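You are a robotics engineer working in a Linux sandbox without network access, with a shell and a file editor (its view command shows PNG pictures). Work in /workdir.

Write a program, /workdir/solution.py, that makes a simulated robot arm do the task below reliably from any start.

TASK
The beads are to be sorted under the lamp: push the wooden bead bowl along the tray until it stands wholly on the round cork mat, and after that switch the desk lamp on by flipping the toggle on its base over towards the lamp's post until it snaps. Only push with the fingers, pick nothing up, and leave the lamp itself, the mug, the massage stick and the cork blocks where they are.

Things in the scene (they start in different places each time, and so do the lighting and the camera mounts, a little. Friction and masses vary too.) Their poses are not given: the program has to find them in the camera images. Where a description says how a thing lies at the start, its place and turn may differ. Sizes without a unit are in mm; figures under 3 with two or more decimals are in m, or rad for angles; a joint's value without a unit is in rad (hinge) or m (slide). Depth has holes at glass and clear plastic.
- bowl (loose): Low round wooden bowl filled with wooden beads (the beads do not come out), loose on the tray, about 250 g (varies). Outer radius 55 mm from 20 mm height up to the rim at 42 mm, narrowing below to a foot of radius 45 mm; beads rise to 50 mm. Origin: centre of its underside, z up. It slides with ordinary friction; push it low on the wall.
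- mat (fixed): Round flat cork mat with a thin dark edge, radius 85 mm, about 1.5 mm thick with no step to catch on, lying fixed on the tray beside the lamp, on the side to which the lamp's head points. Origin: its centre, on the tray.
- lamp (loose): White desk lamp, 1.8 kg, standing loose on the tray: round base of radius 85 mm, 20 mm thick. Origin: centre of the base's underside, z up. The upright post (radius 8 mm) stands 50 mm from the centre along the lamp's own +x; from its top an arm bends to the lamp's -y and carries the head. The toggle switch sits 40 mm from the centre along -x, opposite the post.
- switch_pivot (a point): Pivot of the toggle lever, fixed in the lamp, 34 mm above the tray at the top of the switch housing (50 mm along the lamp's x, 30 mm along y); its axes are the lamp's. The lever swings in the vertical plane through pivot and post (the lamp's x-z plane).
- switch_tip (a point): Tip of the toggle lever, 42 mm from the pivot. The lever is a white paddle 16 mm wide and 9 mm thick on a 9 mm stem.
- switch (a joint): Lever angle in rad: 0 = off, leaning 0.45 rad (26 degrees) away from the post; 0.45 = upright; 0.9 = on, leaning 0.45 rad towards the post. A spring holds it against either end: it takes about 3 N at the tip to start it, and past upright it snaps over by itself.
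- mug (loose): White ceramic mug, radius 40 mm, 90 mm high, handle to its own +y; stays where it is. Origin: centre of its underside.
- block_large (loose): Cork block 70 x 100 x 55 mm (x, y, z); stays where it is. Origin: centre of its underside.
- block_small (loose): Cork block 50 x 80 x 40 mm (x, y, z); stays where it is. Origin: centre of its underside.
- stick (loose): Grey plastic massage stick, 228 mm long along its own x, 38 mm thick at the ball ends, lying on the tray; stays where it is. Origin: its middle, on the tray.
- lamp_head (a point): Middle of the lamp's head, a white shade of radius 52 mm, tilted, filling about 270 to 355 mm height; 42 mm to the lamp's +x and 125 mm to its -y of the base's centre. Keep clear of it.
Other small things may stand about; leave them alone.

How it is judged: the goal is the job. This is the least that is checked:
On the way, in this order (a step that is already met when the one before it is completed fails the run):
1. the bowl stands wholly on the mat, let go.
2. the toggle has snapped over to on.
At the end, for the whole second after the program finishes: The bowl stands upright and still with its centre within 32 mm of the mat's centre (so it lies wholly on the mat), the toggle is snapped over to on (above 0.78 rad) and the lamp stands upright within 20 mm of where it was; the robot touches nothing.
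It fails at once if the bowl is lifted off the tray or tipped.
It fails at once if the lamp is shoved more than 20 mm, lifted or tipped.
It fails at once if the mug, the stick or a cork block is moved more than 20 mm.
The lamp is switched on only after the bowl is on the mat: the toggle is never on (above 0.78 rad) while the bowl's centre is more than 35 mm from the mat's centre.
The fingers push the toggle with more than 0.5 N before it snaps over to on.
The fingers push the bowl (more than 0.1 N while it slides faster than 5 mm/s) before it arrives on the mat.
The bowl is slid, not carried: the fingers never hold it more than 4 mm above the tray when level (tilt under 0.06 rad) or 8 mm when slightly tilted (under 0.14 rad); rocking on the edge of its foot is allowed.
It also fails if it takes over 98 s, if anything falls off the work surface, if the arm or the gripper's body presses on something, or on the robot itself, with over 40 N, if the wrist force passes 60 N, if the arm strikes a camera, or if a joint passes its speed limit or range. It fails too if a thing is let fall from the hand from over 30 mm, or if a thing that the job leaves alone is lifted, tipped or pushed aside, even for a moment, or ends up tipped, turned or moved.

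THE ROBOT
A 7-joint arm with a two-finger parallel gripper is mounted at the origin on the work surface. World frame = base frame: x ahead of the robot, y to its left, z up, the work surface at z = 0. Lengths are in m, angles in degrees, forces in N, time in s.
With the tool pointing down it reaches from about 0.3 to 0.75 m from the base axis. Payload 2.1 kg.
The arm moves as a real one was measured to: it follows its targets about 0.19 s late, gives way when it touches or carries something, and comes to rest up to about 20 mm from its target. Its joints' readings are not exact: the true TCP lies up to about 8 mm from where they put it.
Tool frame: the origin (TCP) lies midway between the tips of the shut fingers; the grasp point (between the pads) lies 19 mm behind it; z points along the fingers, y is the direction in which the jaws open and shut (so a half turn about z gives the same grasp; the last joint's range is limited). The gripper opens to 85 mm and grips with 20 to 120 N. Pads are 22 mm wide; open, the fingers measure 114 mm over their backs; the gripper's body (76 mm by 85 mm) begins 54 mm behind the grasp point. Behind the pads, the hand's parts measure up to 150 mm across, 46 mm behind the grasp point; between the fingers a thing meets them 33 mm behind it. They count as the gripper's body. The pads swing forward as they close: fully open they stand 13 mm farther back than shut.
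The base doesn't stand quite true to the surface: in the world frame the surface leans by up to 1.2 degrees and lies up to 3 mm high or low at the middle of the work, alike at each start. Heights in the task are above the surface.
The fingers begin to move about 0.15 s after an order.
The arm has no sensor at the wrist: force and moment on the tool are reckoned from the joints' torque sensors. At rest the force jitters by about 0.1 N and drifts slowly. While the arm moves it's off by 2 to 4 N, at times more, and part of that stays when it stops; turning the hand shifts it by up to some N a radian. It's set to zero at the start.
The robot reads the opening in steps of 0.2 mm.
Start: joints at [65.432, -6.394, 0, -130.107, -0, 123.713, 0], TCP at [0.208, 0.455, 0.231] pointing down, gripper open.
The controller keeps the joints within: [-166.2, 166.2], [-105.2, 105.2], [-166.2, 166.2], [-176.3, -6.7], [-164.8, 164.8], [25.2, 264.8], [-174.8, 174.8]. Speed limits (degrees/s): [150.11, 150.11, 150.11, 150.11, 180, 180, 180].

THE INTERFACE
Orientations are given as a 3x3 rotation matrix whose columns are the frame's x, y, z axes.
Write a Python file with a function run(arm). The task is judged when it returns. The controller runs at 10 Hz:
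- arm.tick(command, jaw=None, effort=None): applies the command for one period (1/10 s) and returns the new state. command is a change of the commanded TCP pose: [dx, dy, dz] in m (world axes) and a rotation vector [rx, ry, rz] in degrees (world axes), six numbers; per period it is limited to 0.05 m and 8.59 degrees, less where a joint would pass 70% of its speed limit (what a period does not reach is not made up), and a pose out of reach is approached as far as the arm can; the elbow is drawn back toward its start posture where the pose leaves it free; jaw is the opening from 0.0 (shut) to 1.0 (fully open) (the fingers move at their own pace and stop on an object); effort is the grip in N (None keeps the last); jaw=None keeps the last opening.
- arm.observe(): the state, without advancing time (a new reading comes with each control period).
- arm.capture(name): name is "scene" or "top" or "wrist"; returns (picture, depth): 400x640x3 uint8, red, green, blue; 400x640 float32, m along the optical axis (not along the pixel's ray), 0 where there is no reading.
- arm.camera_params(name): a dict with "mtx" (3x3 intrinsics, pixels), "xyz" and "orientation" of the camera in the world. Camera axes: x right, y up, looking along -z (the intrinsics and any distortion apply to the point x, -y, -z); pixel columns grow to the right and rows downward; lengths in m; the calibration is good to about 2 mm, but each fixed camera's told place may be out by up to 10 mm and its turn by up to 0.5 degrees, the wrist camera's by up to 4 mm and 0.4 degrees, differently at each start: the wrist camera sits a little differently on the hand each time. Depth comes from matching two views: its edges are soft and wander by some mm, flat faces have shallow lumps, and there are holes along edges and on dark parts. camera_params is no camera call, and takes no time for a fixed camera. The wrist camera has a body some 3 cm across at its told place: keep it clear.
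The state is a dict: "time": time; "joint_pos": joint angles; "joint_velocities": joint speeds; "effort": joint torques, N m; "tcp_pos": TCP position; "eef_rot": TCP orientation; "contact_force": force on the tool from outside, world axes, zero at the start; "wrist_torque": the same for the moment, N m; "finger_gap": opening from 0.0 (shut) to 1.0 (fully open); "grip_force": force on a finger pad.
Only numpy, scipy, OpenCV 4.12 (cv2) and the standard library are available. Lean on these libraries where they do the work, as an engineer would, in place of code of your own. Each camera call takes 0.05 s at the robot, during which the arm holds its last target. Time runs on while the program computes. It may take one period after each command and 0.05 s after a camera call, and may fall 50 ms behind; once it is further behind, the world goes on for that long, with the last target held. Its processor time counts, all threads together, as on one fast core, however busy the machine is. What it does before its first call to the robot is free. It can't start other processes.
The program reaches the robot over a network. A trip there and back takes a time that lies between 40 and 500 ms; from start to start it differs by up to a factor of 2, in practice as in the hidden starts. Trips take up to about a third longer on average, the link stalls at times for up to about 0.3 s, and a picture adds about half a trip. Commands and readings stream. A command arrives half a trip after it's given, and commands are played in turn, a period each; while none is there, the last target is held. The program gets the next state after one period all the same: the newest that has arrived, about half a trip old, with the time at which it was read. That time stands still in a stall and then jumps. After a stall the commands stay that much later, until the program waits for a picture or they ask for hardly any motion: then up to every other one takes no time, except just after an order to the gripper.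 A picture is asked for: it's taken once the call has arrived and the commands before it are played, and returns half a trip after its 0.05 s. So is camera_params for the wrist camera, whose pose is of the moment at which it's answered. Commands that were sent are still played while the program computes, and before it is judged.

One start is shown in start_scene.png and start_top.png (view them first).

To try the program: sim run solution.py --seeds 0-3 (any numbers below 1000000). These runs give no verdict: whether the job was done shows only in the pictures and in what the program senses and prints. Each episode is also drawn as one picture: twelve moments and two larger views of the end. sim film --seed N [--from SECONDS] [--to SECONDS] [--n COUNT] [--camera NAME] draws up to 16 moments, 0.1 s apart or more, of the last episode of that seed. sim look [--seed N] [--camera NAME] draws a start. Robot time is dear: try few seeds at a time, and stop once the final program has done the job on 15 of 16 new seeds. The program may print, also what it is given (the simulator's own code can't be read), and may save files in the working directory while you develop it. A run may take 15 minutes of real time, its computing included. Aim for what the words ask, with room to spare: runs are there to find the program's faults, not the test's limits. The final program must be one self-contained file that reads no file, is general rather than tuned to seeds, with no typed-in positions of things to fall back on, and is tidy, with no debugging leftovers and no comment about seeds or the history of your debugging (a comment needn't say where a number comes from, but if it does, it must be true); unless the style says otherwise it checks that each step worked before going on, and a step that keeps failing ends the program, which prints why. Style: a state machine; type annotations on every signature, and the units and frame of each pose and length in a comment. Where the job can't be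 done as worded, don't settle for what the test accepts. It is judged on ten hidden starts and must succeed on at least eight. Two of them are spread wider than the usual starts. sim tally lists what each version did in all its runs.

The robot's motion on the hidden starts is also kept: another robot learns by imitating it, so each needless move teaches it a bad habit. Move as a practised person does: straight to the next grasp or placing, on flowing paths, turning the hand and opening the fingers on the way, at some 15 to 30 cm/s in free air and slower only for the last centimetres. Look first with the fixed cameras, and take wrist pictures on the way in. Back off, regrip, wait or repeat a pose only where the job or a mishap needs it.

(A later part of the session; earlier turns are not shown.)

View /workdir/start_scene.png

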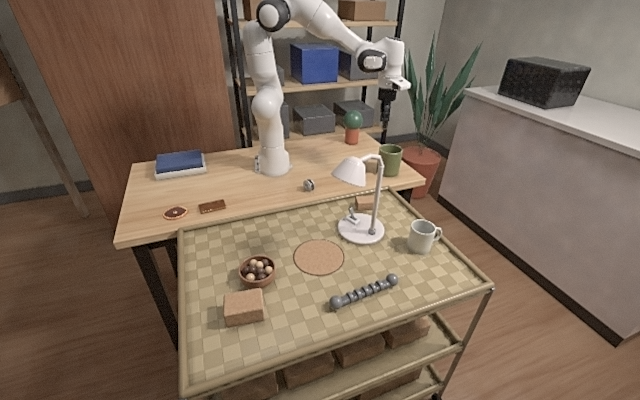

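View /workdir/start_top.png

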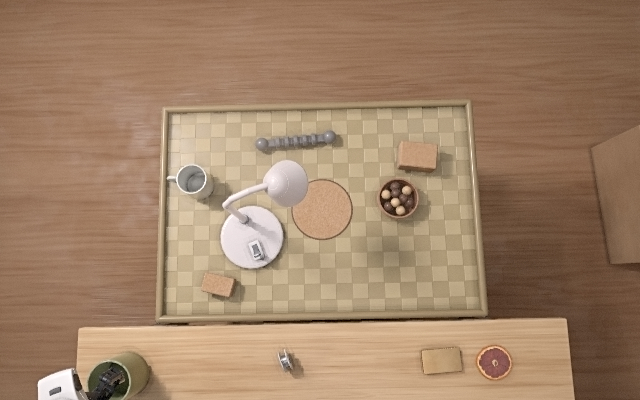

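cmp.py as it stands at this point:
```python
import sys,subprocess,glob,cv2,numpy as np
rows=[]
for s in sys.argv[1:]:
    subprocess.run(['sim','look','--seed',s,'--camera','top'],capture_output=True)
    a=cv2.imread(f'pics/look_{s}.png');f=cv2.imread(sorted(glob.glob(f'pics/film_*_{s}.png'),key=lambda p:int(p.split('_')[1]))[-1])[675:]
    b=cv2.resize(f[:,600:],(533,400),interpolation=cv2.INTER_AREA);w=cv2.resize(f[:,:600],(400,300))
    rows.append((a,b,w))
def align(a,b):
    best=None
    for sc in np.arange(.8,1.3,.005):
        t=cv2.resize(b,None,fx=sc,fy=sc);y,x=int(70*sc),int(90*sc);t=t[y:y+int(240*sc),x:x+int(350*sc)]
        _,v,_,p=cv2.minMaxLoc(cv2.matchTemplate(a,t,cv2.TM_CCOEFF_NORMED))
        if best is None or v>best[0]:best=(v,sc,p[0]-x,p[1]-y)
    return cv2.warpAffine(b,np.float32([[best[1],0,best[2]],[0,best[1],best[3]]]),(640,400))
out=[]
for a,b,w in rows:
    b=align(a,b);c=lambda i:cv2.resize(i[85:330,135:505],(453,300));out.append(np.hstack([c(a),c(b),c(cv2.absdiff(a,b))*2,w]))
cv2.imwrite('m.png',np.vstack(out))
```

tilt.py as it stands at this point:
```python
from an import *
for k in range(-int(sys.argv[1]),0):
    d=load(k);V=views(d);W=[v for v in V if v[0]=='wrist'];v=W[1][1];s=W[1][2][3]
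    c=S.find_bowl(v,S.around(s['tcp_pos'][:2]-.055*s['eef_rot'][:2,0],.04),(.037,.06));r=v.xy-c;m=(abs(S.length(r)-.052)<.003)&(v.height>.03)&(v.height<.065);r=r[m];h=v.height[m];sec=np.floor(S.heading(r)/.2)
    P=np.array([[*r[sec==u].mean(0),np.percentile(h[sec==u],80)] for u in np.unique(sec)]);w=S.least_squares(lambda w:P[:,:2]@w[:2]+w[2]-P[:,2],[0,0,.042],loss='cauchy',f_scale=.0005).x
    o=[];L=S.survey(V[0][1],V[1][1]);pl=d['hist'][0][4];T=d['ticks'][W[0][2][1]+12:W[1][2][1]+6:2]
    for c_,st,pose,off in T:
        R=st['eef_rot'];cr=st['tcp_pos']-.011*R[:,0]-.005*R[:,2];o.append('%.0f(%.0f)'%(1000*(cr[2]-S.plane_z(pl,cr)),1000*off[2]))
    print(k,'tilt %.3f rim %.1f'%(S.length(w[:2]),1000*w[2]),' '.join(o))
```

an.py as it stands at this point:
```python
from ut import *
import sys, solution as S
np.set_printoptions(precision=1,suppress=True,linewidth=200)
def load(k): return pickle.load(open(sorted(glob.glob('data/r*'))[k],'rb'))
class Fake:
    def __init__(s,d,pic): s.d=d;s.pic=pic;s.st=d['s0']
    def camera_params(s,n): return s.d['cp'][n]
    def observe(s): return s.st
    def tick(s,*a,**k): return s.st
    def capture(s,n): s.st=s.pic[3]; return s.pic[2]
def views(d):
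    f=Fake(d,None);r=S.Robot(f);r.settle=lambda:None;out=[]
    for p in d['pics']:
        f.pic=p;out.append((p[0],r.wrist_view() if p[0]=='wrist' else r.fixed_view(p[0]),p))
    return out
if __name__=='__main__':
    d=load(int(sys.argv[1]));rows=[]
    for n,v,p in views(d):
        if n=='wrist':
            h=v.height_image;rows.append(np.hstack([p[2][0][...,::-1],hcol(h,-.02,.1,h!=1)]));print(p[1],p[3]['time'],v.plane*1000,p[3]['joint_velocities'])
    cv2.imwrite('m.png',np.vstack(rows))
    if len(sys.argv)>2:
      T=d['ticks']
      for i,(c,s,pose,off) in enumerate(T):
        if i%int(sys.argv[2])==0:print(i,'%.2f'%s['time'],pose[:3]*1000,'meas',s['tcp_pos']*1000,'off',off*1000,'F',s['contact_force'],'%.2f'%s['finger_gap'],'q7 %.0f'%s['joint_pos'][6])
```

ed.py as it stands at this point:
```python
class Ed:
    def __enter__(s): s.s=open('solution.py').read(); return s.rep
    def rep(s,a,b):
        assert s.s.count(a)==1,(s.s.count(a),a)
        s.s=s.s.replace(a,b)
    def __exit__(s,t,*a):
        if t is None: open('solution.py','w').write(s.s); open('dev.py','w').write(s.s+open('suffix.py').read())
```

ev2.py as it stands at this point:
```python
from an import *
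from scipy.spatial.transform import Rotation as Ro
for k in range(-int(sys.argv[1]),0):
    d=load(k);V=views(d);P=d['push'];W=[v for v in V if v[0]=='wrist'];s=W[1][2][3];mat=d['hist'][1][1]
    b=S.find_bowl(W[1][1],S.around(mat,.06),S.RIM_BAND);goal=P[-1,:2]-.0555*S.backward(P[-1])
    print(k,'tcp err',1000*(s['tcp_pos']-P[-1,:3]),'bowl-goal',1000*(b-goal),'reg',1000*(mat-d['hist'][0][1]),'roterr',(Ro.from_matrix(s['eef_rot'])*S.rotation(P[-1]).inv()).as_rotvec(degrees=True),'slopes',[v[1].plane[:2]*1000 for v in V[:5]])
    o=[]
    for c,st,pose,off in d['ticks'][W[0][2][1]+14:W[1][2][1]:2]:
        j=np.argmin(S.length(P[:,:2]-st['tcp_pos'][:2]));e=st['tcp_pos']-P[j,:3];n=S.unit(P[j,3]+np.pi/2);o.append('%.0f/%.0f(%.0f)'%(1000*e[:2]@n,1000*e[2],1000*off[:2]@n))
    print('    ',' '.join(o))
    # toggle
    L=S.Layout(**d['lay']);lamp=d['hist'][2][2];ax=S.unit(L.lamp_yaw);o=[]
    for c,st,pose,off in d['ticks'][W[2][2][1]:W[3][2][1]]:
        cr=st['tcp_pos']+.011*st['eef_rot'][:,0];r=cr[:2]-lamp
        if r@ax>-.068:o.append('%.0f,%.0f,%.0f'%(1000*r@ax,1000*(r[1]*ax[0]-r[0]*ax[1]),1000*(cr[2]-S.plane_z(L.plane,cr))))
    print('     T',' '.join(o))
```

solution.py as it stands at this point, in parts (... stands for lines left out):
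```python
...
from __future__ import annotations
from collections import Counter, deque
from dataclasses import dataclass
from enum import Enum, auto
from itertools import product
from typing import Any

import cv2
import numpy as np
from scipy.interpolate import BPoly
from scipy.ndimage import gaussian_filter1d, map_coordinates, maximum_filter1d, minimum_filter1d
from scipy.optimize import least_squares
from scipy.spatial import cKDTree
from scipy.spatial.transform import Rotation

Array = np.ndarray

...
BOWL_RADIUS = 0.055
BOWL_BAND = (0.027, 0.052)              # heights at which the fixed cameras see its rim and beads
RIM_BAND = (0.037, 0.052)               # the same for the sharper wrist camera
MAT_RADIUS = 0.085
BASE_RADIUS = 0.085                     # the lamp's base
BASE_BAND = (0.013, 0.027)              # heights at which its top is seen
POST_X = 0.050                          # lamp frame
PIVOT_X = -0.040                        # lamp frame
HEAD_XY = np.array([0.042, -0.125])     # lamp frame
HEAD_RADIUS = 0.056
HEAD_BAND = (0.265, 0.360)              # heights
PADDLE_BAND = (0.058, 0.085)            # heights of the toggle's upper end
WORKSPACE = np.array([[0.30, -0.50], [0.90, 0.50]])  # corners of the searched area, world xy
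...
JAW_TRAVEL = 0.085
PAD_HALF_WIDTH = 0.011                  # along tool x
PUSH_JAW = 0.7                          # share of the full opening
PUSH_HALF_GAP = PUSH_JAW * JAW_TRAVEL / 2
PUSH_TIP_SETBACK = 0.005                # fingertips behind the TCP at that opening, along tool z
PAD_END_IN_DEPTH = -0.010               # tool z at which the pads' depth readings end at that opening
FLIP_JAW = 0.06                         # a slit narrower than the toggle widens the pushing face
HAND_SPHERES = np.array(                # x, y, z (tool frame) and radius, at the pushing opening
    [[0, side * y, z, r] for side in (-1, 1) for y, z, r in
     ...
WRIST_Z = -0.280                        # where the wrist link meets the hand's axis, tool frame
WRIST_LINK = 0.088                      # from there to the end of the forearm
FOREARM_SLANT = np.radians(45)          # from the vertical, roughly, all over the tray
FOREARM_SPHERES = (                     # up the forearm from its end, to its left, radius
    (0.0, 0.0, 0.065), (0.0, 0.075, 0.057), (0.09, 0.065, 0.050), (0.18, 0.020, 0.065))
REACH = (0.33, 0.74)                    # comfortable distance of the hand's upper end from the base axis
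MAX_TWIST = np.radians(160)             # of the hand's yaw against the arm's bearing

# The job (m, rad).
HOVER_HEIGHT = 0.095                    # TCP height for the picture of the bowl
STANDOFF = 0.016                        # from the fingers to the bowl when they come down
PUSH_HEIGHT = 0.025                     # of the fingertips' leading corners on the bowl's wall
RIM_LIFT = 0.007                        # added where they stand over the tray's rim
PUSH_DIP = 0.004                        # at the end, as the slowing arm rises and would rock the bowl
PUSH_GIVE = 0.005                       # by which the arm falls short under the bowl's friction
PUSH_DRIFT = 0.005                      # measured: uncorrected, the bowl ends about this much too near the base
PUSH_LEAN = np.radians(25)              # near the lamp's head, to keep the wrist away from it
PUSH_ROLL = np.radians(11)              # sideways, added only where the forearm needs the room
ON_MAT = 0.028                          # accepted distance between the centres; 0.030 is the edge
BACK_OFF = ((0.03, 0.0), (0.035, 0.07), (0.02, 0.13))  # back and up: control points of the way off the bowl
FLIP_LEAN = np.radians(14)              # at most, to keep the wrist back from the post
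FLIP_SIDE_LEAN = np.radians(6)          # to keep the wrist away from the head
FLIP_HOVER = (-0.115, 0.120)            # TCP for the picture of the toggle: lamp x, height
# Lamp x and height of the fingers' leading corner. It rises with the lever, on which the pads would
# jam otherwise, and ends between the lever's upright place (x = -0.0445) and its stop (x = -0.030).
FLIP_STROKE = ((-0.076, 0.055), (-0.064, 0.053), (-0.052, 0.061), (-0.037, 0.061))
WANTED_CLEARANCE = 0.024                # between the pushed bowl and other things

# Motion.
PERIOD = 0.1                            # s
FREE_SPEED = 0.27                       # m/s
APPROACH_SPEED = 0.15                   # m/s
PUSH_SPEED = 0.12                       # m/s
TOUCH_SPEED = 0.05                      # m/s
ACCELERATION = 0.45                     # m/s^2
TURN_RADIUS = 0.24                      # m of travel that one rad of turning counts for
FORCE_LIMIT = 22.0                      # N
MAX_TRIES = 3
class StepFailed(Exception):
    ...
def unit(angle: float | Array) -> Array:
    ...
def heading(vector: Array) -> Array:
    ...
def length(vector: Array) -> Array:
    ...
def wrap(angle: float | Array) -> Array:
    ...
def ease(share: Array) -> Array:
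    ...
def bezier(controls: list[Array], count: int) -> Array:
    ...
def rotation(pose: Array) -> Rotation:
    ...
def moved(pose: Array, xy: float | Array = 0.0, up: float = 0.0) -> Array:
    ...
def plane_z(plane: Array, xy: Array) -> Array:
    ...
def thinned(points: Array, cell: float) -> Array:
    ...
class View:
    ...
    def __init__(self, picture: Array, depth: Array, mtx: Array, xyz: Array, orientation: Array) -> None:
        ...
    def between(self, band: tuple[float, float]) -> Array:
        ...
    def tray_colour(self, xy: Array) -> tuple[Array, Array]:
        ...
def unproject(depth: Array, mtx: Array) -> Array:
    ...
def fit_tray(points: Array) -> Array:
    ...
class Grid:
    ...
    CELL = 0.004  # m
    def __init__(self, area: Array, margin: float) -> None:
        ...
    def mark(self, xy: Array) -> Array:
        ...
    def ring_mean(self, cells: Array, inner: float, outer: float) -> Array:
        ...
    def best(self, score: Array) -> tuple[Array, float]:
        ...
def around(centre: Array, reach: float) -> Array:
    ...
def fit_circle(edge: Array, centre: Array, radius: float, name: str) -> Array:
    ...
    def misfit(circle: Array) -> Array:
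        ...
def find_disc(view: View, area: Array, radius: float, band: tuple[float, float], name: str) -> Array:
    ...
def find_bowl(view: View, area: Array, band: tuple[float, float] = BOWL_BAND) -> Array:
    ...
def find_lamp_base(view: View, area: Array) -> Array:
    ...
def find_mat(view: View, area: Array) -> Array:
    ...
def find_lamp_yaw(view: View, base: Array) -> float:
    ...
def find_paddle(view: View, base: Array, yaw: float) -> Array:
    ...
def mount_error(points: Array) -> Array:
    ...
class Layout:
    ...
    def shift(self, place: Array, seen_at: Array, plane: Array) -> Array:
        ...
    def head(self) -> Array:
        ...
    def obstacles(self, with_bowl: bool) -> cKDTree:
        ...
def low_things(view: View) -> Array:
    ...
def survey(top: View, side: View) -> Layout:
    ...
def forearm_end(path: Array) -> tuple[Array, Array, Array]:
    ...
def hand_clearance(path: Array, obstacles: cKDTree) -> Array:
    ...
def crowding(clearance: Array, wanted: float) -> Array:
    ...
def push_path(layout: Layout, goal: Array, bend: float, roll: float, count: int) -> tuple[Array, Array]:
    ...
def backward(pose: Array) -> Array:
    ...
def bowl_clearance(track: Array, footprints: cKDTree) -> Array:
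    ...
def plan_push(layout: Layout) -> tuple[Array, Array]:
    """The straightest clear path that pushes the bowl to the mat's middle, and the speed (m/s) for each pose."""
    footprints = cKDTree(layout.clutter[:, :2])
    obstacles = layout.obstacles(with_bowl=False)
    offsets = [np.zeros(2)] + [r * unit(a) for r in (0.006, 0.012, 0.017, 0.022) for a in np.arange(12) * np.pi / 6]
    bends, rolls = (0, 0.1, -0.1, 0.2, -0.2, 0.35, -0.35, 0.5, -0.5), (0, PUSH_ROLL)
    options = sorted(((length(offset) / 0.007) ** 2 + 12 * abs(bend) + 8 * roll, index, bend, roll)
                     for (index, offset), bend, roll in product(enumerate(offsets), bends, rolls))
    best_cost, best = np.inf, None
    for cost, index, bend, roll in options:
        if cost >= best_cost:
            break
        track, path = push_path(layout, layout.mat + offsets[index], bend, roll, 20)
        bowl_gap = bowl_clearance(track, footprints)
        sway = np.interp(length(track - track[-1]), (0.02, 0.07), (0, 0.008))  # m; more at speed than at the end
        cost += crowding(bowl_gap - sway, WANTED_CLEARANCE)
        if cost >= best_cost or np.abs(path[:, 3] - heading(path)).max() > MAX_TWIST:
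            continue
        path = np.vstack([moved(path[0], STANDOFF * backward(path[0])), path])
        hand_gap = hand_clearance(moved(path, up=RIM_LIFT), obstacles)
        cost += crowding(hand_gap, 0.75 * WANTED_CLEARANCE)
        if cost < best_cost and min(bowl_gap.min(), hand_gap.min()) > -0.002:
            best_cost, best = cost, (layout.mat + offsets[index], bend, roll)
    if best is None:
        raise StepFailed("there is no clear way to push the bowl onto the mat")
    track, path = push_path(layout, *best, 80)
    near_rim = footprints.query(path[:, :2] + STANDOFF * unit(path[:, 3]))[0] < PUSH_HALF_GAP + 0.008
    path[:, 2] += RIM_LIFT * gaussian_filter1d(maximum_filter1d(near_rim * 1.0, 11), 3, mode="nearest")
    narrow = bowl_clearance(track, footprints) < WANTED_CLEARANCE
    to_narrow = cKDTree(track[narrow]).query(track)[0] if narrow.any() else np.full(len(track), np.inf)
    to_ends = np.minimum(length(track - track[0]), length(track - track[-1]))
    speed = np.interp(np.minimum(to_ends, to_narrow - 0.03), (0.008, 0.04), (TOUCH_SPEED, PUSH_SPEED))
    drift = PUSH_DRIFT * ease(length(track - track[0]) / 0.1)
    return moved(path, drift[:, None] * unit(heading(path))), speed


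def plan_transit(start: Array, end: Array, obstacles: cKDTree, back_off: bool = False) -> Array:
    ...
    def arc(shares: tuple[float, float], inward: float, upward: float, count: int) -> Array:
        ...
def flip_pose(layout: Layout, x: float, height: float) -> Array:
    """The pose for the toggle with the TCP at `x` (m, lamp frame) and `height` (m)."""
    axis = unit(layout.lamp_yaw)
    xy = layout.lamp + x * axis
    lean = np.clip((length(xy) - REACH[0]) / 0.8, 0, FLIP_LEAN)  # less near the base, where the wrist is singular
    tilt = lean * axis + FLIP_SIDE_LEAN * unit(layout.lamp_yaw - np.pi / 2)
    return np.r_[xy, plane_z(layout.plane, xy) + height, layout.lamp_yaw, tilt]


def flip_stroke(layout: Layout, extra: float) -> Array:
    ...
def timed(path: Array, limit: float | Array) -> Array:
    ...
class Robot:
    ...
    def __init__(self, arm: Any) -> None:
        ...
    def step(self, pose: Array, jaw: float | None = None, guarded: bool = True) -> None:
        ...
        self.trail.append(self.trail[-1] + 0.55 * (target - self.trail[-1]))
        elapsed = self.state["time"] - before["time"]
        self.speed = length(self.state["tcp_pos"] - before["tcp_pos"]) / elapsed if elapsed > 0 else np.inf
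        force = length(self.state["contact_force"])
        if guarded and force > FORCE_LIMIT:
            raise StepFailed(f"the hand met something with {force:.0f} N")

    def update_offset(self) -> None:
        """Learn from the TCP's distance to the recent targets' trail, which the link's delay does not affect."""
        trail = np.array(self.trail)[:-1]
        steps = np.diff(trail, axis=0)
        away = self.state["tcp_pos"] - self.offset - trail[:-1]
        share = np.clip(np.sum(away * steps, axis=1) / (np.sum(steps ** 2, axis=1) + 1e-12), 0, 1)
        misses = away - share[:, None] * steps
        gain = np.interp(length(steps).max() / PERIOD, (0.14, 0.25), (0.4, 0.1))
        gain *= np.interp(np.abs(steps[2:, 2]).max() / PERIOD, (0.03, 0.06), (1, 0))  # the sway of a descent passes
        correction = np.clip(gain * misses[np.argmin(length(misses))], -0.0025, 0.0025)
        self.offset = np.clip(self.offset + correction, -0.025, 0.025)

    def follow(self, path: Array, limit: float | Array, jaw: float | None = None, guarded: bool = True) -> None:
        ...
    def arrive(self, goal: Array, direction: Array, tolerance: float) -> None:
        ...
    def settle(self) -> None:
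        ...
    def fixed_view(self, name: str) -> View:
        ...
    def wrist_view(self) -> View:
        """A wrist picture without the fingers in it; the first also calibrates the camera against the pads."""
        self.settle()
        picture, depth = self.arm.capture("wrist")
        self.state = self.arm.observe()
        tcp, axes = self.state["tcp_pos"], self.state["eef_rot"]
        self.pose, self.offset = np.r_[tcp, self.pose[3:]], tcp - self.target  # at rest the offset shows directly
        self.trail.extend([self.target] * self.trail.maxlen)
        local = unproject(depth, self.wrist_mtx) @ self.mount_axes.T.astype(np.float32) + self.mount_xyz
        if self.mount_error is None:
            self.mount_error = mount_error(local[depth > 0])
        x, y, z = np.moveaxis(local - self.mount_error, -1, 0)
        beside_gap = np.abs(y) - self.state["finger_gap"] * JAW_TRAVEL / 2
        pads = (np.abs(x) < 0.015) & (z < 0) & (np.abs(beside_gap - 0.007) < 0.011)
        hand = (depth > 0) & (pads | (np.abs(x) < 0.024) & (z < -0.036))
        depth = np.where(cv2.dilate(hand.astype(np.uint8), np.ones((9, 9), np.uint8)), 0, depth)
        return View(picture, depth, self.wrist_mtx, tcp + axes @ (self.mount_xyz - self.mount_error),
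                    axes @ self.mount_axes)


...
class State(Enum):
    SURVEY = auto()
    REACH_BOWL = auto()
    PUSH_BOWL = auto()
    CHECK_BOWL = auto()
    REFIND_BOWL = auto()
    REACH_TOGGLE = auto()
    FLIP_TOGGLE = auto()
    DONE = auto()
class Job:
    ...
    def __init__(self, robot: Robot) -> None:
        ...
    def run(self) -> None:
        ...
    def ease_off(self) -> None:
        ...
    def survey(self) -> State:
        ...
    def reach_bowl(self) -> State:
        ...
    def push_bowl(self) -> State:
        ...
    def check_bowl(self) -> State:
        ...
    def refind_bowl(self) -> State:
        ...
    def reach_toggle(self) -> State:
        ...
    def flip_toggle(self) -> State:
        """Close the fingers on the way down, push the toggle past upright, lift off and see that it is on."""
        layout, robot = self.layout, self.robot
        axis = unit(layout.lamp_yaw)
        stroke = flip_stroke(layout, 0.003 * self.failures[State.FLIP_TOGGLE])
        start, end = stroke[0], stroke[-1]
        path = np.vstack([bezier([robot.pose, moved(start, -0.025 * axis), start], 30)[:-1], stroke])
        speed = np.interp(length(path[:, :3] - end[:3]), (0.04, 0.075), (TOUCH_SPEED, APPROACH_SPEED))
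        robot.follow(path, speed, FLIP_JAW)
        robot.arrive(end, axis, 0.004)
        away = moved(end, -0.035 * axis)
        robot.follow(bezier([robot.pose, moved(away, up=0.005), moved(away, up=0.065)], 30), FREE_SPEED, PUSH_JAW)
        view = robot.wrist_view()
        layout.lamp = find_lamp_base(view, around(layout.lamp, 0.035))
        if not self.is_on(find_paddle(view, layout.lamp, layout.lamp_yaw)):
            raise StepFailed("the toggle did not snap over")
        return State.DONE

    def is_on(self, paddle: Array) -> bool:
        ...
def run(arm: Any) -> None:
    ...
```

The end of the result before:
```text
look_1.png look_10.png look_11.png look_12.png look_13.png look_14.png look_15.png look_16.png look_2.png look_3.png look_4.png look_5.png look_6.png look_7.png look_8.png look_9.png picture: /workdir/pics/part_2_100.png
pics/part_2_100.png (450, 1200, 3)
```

```bash
cd /workdir; cat > cmp.py <<'E'
import sys,subprocess,glob,cv2,numpy as np
out=[]
for s in sys.argv[1:]:
    p=subprocess.run(['sim','film','--seed',s,'--from','0','--to','99','--n','2','--camera','top'],capture_output=True,text=True).stdout.split()[-1]
    f=cv2.imread(p);a,b=f[:,:600],f[:,600:];c=lambda i:i[95:375,95:515]
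    w=cv2.imread(sorted(glob.glob(f'pics/film_*_{s}.png'),key=lambda p:int(p.split('_')[1]))[-1])[675:,:600]
    out.append(np.hstack([c(a),c(b),cv2.convertScaleAbs(c(cv2.absdiff(a,b)),alpha=3),cv2.resize(w,(373,280))]))
cv2.imwrite('m.png',np.vstack(out))
E
python3 cmp.py 100 101 102 103
```

View /workdir/m.png

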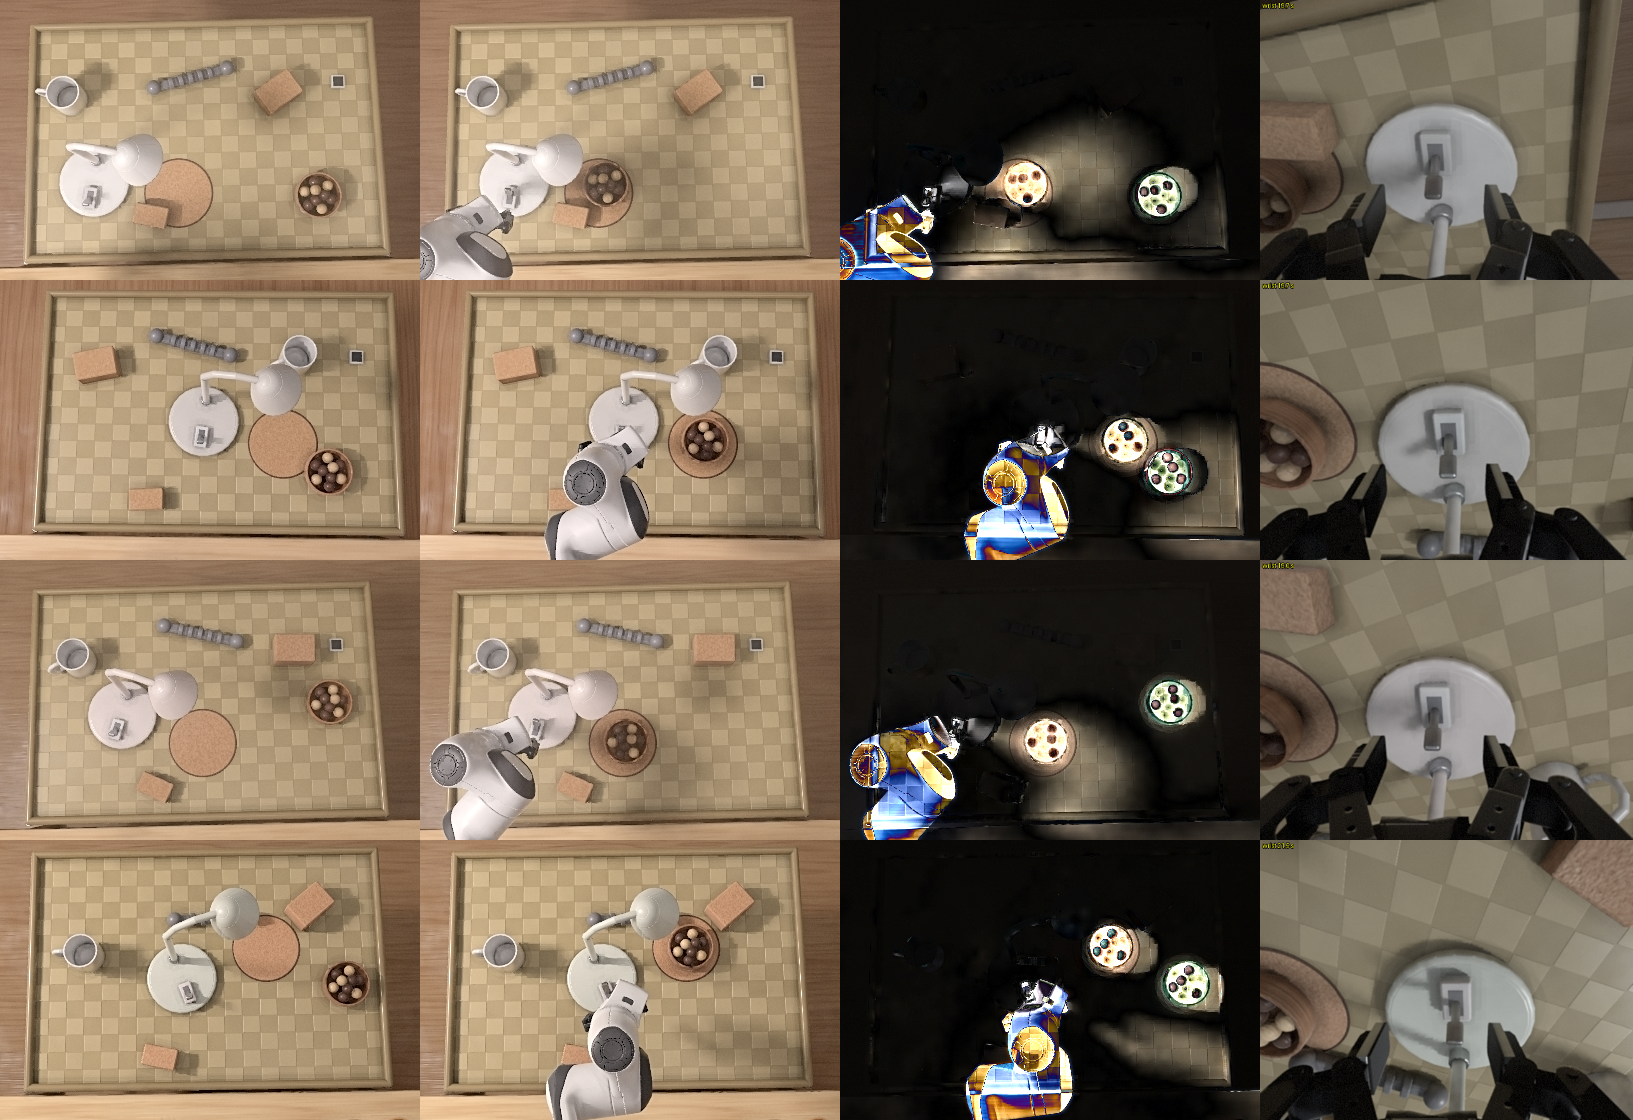

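```bash
cd /workdir; sim run solution.py --seeds 104-109 | grep -v "drawn\|printed"; python3 cmp.py 104 105 106 107 108 109
```

View /workdir/m.png

```text
seed 104: ran (20.83 s, 0.36 s of it while the program computed)
  peaks (forces smoothed over 0.04 s; joint_speed as a share of its limit): {'wrist_N': 8.75, 'joint_speed': 0.26}
    the bowl is 4 mm from the mat's centre
    the toggle's end is -19 mm from its pivot towards the post
    the toggle's end is +12 mm from its pivot towards the post
    done: the bowl is on the mat and the lamp is on
seed 105: ran (19.25 s, 0.36 s of it while the program computed)
  peaks (forces smoothed over 0.04 s; joint_speed as a share of its limit): {'wrist_N': 4.0, 'joint_speed': 0.41}
    the bowl is 2 mm from the mat's centre
    the toggle's end is -19 mm from its pivot towards the post
    the toggle's end is +12 mm from its pivot towards the post
    done: the bowl is on the mat and the lamp is on
seed 106: ran (18.69 s, 0.38 s of it while the program computed)
  peaks (forces smoothed over 0.04 s; joint_speed as a share of its limit): {'wrist_N': 4.38, 'joint_speed': 0.35}
    the bowl is 4 mm from the mat's centre
    the toggle's end is -19 mm from its pivot towards the post
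    the toggle's end is +12 mm from its pivot towards the post
    done: the bowl is on the mat and the lamp is on
seed 107: ran (18.48 s, 0.38 s of it while the program computed)
  peaks (forces smoothed over 0.04 s; joint_speed as a share of its limit): {'wrist_N': 3.98, 'joint_speed': 0.42}
    the bowl is 8 mm from the mat's centre
    the toggle's end is -18 mm from its pivot towards the post
    the toggle's end is +12 mm from its pivot towards the post
    done: the bowl is on the mat and the lamp is on
seed 108: ran (17.86 s, 0.4 s of it while the program computed)
  peaks (forces smoothed over 0.04 s; joint_speed as a share of its limit): {'wrist_N': 3.85, 'joint_speed': 0.43}
    the bowl is 5 mm from the mat's centre
    the toggle's end is -19 mm from its pivot towards the post
    the toggle's end is +11 mm from its pivot towards the post
    done: the bowl is on the mat and the lamp is on
seed 109: ran (20.74 s, 0.37 s of it while the program computed)
  peaks (forces smoothed over 0.04 s; joint_speed as a share of its limit): {'wrist_N': 5.26, 'joint_speed': 0.38}
    the bowl is 3 mm from the mat's centre
    the toggle's end is -19 mm from its pivot towards the post
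    the toggle's end is +11 mm from its pivot towards the post
    done: the bowl is on the mat and the lamp is on
6 run
```

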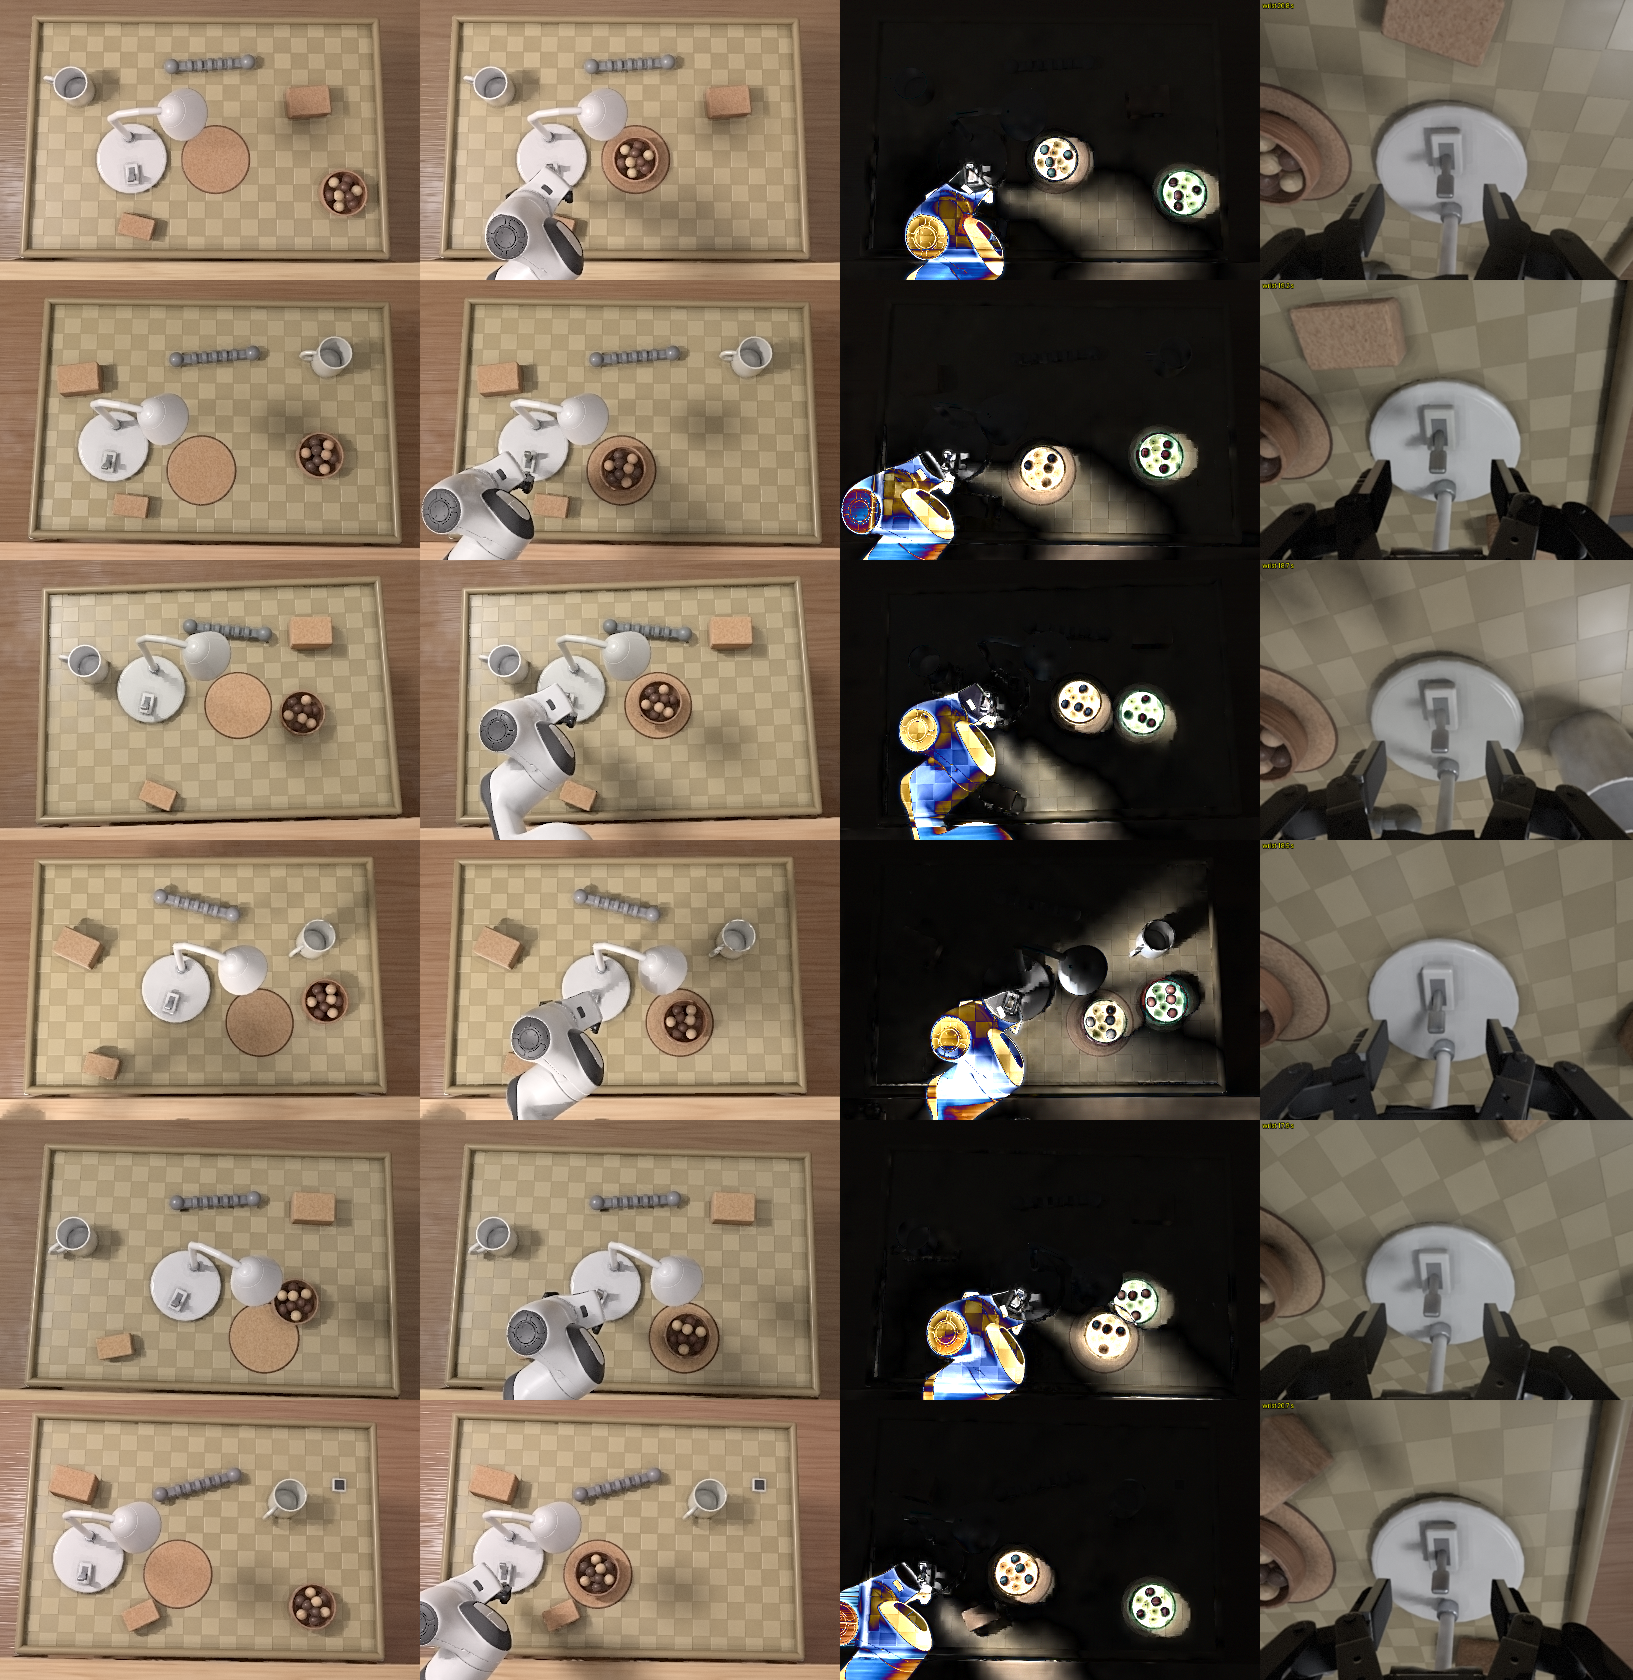

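```bash
cd /workdir; sim run dev.py --seeds 104 | head -3; python3 ev.py 1; python3 tilt.py 1; python3 -c "
from an import *
d=load(-1);T=d['ticks'];L=S.Layout(**d['lay']);lamp=d['hist'][2][2];ax=S.unit(L.lamp_yaw);n=S.unit(L.lamp_yaw+np.pi/2);P=[p[1] for p in d['pics']];print(P,S.length(np.array([t[1]['contact_force'] for t in T])).argmax())
for j in list(range(P[4]-6,P[5]-8)):
  st=T[j][1];cr=st['tcp_pos']+.011*st['eef_rot'][:,0];r=cr[:2]-lamp;F=st['contact_force'];q=T[j][2][:2]+.011*ax-lamp;print(j,'ref %.0f'%(1000*q@ax),1000*np.array([r@ax,r@n,cr[2]-S.plane_z(L.plane,cr)]),np.array([F[:2]@ax,F[:2]@n,F[2]]),'off',1000*np.array([T[j][3][:2]@ax,T[j][3][:2]@n,T[j][3][2]]))
for k in range(-22,0):
  d=load(k);T=d['ticks'];W=[p[1] for p in d['pics'] if p[0]=='wrist']
  if len(W)!=4:continue
  p=d['s0']['tcp_pos']+np.cumsum([t[0][:3] for t in T],0);ax=S.unit(d['lay']['lamp_yaw']);i=W[2]
  tr=p[i-1];TR=[]
  for j in range(i,i+18):tr=tr+.55*(p[j]-tr);TR.append(tr)
  e=np.mean([T[i+m][1]['tcp_pos']-(TR[m-3]+TR[m-4])/2 for m in (12,13,14)],0);o=T[i][3];n=[-ax[1],ax[0]]
  print(k,'rest',1000*np.array([o[:2]@ax,o[:2]@n,o[2]]),'stroke',1000*np.array([e[:2]@ax,e[:2]@n,e[2]]))
"
```

```text
seed 104: ran (21.41 s, 0.37 s of it while the program computed)
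  peaks (forces smoothed over 0.04 s; joint_speed as a share of its limit): {'wrist_N': 8.55, 'joint_speed': 0.26}
  printed:
-1 ['lamp 1.2', 'bowl [-1.4  2.3]', 'lamp 1.2', 'bowl [-4.4  1.3]'] plan [5.3 0.7] moves ['(329,136):0.1', '(192,156):0.0', '(407,171):0.1', '(247,219):1.0'] Fmax 10.1 q4 -163 q7 71
-1 tilt 0.001 rim 41.8 32(-3) 32(-3) 32(-4) 31(-4) 31(-2) 31(-0) 31(1) 28(2) 25(2) 25(1) 25(1) 25(1) 25(1) 25(1) 25(2) 24(2) 24(2) 24(2) 24(2) 24(2) 24(2) 24(6) 24(6) 24(6)
[0, 0, 44, 97, 130, 173, 173, 173] 68
124 ref -104 [-98.  -35.6 113.9] [-0.4 -0.6  1.1] off [10.9 -5.5 -7.8]
125 ref -107 [-102.4  -20.5  115.9] [-0.7 -0.7  1.4] off [11.1 -5.5 -7.5]
126 ref -108 [-107.4   -6.2  117.6] [-2.6  0.7  1.3] off [11.  -5.5 -7.6]
127 ref -109 [-112.1    5.9  119.4] [ 0.7 -1.  -0.6] off [11.  -5.5 -7.6]
128 ref -109 [-115.5   14.   121.4] [-1.8 -0.7  0.7] off [11.  -5.5 -7.6]
129 ref -109 [-117.2   18.4  123.2] [ 0.4 -0.5 -0.3] off [11.  -5.5 -7.6]
130 ref -117 [-116.8   16.9  124.7] [-1.5 -2.2  1.1] off [ 3.2  5.5 -5.3]
131 ref -116 [-116.8   17.1  124.7] [-1.2 -1.9  1.7] off [ 3.3  5.2 -5.3]
132 ref -115 [-116.8   17.1  124.8] [-1.2 -1.2  1.6] off [ 3.3  5.1 -5.2]
133 ref -112 [-116.4   16.2  124.9] [-0.8 -0.9  1.7] off [ 3.3  5.1 -5.2]
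134 ref -108 [-115.8   13.2  124.3] [-0.7 -0.8 -0.9] off [ 3.3  5.1 -5.2]
135 ref -102 [-115.5    8.6  120.5] [1.3 1.  2.8] off [ 3.3  5.1 -5.2]
136 ref -97 [-113.     4.   112.8] [-0.5 -0.7  2.4] off [ 3.3  5.1 -5.2]
137 ref -91 [-109.8   -0.4  100.9] [-1.8 -1.   2.2] off [ 3.3  5.1 -5.2]
138 ref -84 [-108.    -4.5   86.7] [-0.8 -0.6  0.7] off [ 3.3  5.1 -5.2]
139 ref -79 [-105.3   -7.7   74.5] [-1.5 -1.1 -0.9] off [ 3.3  5.1 -5.2]
140 ref -73 [-100.4   -9.4   66.2] [-0.7 -1.1  1.1] off [ 3.3  5.1 -5.2]
141 ref -68 [-94.1  -9.8  61.6] [-1.8  0.8 -0.1] off [ 3.3  5.1 -5.2]
142 ref -64 [-87.4  -9.2  60.1] [-1.2 -0.5  0.8] off [ 3.3  5.1 -5.2]
143 ref -59 [-81.3  -8.   60.2] [-1.9 -1.2  0.4] off [ 3.3  5.1 -5.2]
144 ref -54 [-75.7  -7.2  61.2] [-2.  -0.4 -1.3] off [ 3.3  5.1 -5.2]
145 ref -49 [-70.8  -6.7  62.4] [-1.7 -1.3 -0.5] off [ 3.3  5.1 -5.2]
146 ref -44 [-65.   -6.5  64. ] [-2.3 -0.4 -0.6] off [ 3.3  3.3 -3.5]
147 ref -39 [-60.2  -6.1  65.2] [-4.2 -1.3  1.3] off [ 2.9  1.4 -1.1]
148 ref -37 [-58.2  -5.5  65.2] [-3.3 -3.1  0.7] off [ 2.9  1.4 -1.1]
149 ref -37 [-55.1  -4.7  65.4] [-4.6 -1.4  2.5] off [ 2.9  1.4 -1.1]
150 ref -37 [-51.3  -3.4  64.8] [-1.7 -2.2  1.1] off [ 2.9  1.4 -1.1]
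151 ref -37 [-48.4  -2.3  63.6] [-0.2 -1.1 -0.9] off [ 2.9  1.4 -1.1]
152 ref -37 [-46.5  -1.6  62.5] [-1.6  0.4 -0. ] off [ 2.9  1.4 -1.1]
153 ref -37 [-45.2  -1.3  61.9] [-0.4  0.  -0.2] off [ 2.9  1.4 -1.1]
154 ref -37 [-44.4  -1.2  61.9] [-0.5  0.2 -0.9] off [ 2.9  1.4 -1.1]
155 ref -36 [-43.8  -1.3  62. ] [-0.5  0.4 -0.5] off [ 2.9  1.4 -1.1]
156 ref -34 [-43.6  -1.3  62.1] [-0.2 -0.2  0.1] off [ 2.9  1.4 -1.1]
157 ref -33 [-43.   -1.3  62.3] [-1.2  0.1 -0.4] off [ 2.9  1.4 -1.1]
158 ref -31 [-41.8  -1.3  62.6] [-1.2  0.9 -2. ] off [ 2.9  1.4 -1.1]
159 ref -30 [-40.5  -1.3  62.7] [-1.2  0.4 -0.3] off [ 2.9  1.4 -1.1]
160 ref -28 [-38.9  -1.4  62.7] [-1.6 -1.1  0.5] off [ 1.9  0.9 -0.5]
161 ref -30 [-37.3  -1.3  62.7] [-1.1 -0.6  0.4] off [ 1.8  0.6 -0.2]
162 ref -36 [-35.9  -1.3  62.5] [ 0.4  0.1 -0.4] off [1.8 0.4 0.1]
163 ref -44 [-35.5  -1.2  62.2] [-0.6 -0.2 -0.7] off [1.8 0.3 0.2]
164 ref -55 [-35.7  -0.5  62. ] [-0.6  0.9 -0.6] off [1.8 0.2 0.1]
-22 rest [ 4.8  3.4 -3.7] stroke [-1.9 -1.1 -0. ]
-21 rest [-0.1  2.  -4.2] stroke [-2.1 -4.9 -2.4]
-20 rest [ 4.2 -0.6 -4.9] stroke [-8.2 -7.2 -2. ]
-19 rest [ 0.6 -2.  -3.3] stroke [-2.9 -5.4 -0.9]
-18 rest [-1.1  0.8  1.2] stroke [-9.1 -7.   3. ]
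-17 rest [ 3.6 -1.5 -3.4] stroke [-4.4 -7.  -0.6]
-16 rest [ 7.4 -1.3 -1.7] stroke [-6.8 -5.8 -1.1]
-15 rest [ 9.8 -3.5 -4.3] stroke [-3.4 -0.2 -0.7]
-14 rest [ 1.6 -2.  -3. ] stroke [-5.2 -9.4  0.9]
-13 rest [-0.2  1.2 -4.8] stroke [-6.6 -5.1 -1.7]
-12 rest [-1.2 -0.7  0.9] stroke [-5.5 -4.7 -1.3]
-11 rest [-4.2 -5.  -1. ] stroke [ 2.3 -7.  -0.3]
-10 rest [-4.3 -2.2 -0.4] stroke [-7.4 -5.  -1.5]
-9 rest [-5.2 -3.2 -0.5] stroke [-10.3  -5.6   3.1]
-8 rest [-3.6 -5.1 -1. ] stroke [ 0.4 -6.1 -0.3]
-7 rest [-4.5 -2.5  0.6] stroke [-8.6 -5.4  0.4]
-5 rest [-4.6 -2.6  0.5] stroke [-8.8 -5.4  0.5]
-4 rest [-3.1  0.7 -2.5] stroke [-6.8 -5.8 -2.3]
-3 rest [-2.2  0.2 -1.1] stroke [-3.4 -6.  -1.3]
-1 rest [ 3.2  5.5 -5.3] stroke [-2.5 -3.5 -0.9]
```

```bash
cd /workdir; python3 - <<'E'
from ed import Ed
s=open('solution.py').read()
def between(a,b): i=s.index(a); return s[i:s.index(b,i)]
with Ed() as rep:
    rep(between("    near_rim = ","    narrow = "),'''    if footprints.query(path[0, :2] + STANDOFF * backward(path[0]))[0] < PUSH_HALF_GAP + 0.008:
        path[:, 2] += RIM_LIFT * ease(np.linspace(1, 0, len(path)))
''')
    rep("gaussian_filter1d, map_coordinates, maximum_filter1d, minimum_filter1d","map_coordinates, minimum_filter1d")
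    rep("# added where they stand over the tray's rim","# added at first if they come down over the tray's rim")
    rep("WANTED_CLEARANCE = 0.024 ","FLIP_OFFSET = (-0.004, -0.005)          # measured: the TCP less its target in that stroke, lamp x and y\nWANTED_CLEARANCE = 0.024 ")
    rep('''        self.pose, self.offset = np.r_[tcp, self.pose[3:]], tcp - self.target  # at rest the offset shows directly
''','''        self.assume_offset(tcp - self.target)
''')
    rep("    def update_offset(self)",'''    def assume_offset(self, offset: Array) -> None:
        """Take `offset` (m, world) as the TCP less its target from now on, without moving the target."""
        self.pose, self.offset = np.r_[self.target + offset, self.pose[3:]], offset

    def update_offset(self)''')
    rep('''        axis = unit(layout.lamp_yaw)
        stroke =''','''        axis, left = unit(layout.lamp_yaw), unit(layout.lamp_yaw + np.pi / 2)
        robot.assume_offset(np.r_[FLIP_OFFSET[0] * axis + FLIP_OFFSET[1] * left, 0])
        stroke =''')
E
sim run dev.py --seeds 101 | head -2;  sim run dev.py --seeds 104 | head -2; cat dev.py > mishap.py; sed -i '/^def push_path/d' inject.py; cat inject.py >> mishap.py; sim run mishap.py --seeds 24 | grep -v "shift\|mount"; python3 ev.py 3; python3 tilt.py 3; python3 ev2.py 3 | grep -v "/" | cut -c1-200; python3 -c "
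from an import *
for k in (-3,-2,-1):
  d=load(k);F=S.length(np.array([t[1]['contact_force'] for t in d['ticks']]));print([p[1] for p in d['pics']],F.argmax())"
```

```text
seed 101: ran (19.77 s, 0.29 s of it while the program computed)
  peaks (forces smoothed over 0.04 s; joint_speed as a share of its limit): {'wrist_N': 7.71, 'joint_speed': 0.29}
seed 104: ran (20.99 s, 0.27 s of it while the program computed)
  peaks (forces smoothed over 0.04 s; joint_speed as a share of its limit): {'wrist_N': 7.67, 'joint_speed': 0.26}
seed 24: ran (26.22 s, 0.63 s of it while the program computed)
  peaks (forces smoothed over 0.04 s; joint_speed as a share of its limit): {'wrist_N': 4.61, 'joint_speed': 0.4}
  printed:
    the bowl is 22 mm from the mat's centre
    the toggle's end is -18 mm from its pivot towards the post
    the toggle's end is -18 mm from its pivot towards the post
    FLIP_TOGGLE failed: the toggle did not snap over
    the toggle's end is -18 mm from its pivot towards the post
    the toggle's end is +12 mm from its pivot towards the post
    done: the bowl is on the mat and the lamp is on
seed 24 drawn, picture: /workdir/pics/film_48_24.png
1 run
-3 ['lamp 0.3', 'bowl [ 2.1 -2. ]', 'lamp 1.8', 'bowl [ 2.8 -2.2]'] plan [ 5.4 -0.7] moves ['(303,139):0.1', '(399,144):0.1', '(215,155):0.1', '(305,189):0.0'] Fmax 10.4 q4 -165 q7 67
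-2 ['lamp 1.5', 'bowl [-0.   0.5]', 'lamp 0.3', 'bowl [-3.7  1.8]'] plan [5.3 0.7] moves ['(329,136):0.0', '(192,156):0.1', '(407,171):0.1', '(247,219):1.0'] Fmax 8.8 q4 -163 q7 71
-1 ['lamp ?', 'bowl [15.5 -9.3]', 'lamp 2.0', 'bowl [ 11.6 -10.8]'] plan [14.3 -6.5] moves ['(327,158):0.0', '(398,171):0.0', '(221,184):0.1', '(221,242):0.4'] Fmax 6.1 q4 -163 q7 64
-3 tilt 0.002 rim 41.8 27(-5) 27(-5) 28(-4) 28(-3) 28(-3) 28(-2) 27(-1) 27(0) 27(1) 26(1) 26(1) 26(1) 26(1) 26(6) 26(6) 26(6)
-2 tilt 0.002 rim 41.8 32(-3) 32(-3) 32(-4) 32(-4) 31(-4) 31(-4) 31(-3) 31(-3) 31(-2) 30(-2) 30(-1) 30(0) 30(1) 29(2) 28(3) 26(4) 25(4) 25(4) 25(4) 25(4) 25(4) 25(4) 25(8) 25(8) 25(8)
-1 tilt 0.006 rim 41.6 25(-5) 21(-5) 21(-6) 20(-8) 20(-9) 20(-10) 21(-11) 21(-12) 24(-13) 27(-12) 29(-10) 28(-9) 28(-8) 28(-7) 27(-6) 26(-6) 26(-6) 26(-6) 26(-6) 26(-6) 26(-1) 26(-1) 27(-1)
-3 tcp err [1.4 0.8 5.3] bowl-goal [-1.7 -1.1] reg [1.9 0.3] roterr [-0.7  0.1  0.8] slopes [array([  1.7, -12.5]), array([ -3.9, -12.1]), array([  0.5, -12.2]), array([  4.9, -21.4]), array([ -0.2, -
     T -64,-5,63 -60,-4,64 -58,-4,64 -55,-3,65 -50,-2,64 -47,-1,63 -44,-0,62 -42,0,61 -41,0,61 -41,0,61 -41,0,61 -41,0,61 -41,0,61 -41,0,60 -42,1,60 -46,3,63 -51,4,71 -55,3,86 -57,2,102 -59,1,115 -61,
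-2 tcp err [-2.6  1.1  3.7] bowl-goal [-5.6 -1.2] reg [2.2 0.5] roterr [-0.8 -0.3  1.1] slopes [array([-5. , -8.2]), array([ -1.1, -13.9]), array([ -4.7, -12.5]), array([  8.8, -17.6]), array([  1.4, 
     T -68,-5,62 -63,-4,64 -59,-4,64 -57,-3,64 -54,-3,65 -50,-1,64 -47,-1,63 -44,-0,62 -42,0,61 -41,-0,61 -41,-0,61 -41,-0,61 -41,-0,61 -41,0,61 -41,1,61 -44,2,61 -48,4,64 -52,5,74 -55,4,88 -57,3,104 
-1 tcp err [-0.7  0.4  5.1] bowl-goal [ 1.7 -1.4] reg [-2.8  2.8] roterr [-0.7  0.7 -0.3] slopes [array([-4.7, -5.1]), array([ -2.1, -13.1]), array([-11.8, -20. ]), array([ -4. , -12.6]), array([ -7.4
     T -65,-1,56 -60,-1,57 -60,-0,57 -60,0,57 -60,1,57 -60,3,57 -61,4,57 -65,7,58
[0, 0, 46, 84, 117, 155, 155, 155] 84
[0, 0, 44, 99, 132, 170, 170, 170] 88
[0, 0, 45, 96, 125, 157, 164, 211, 211, 211] 87
```

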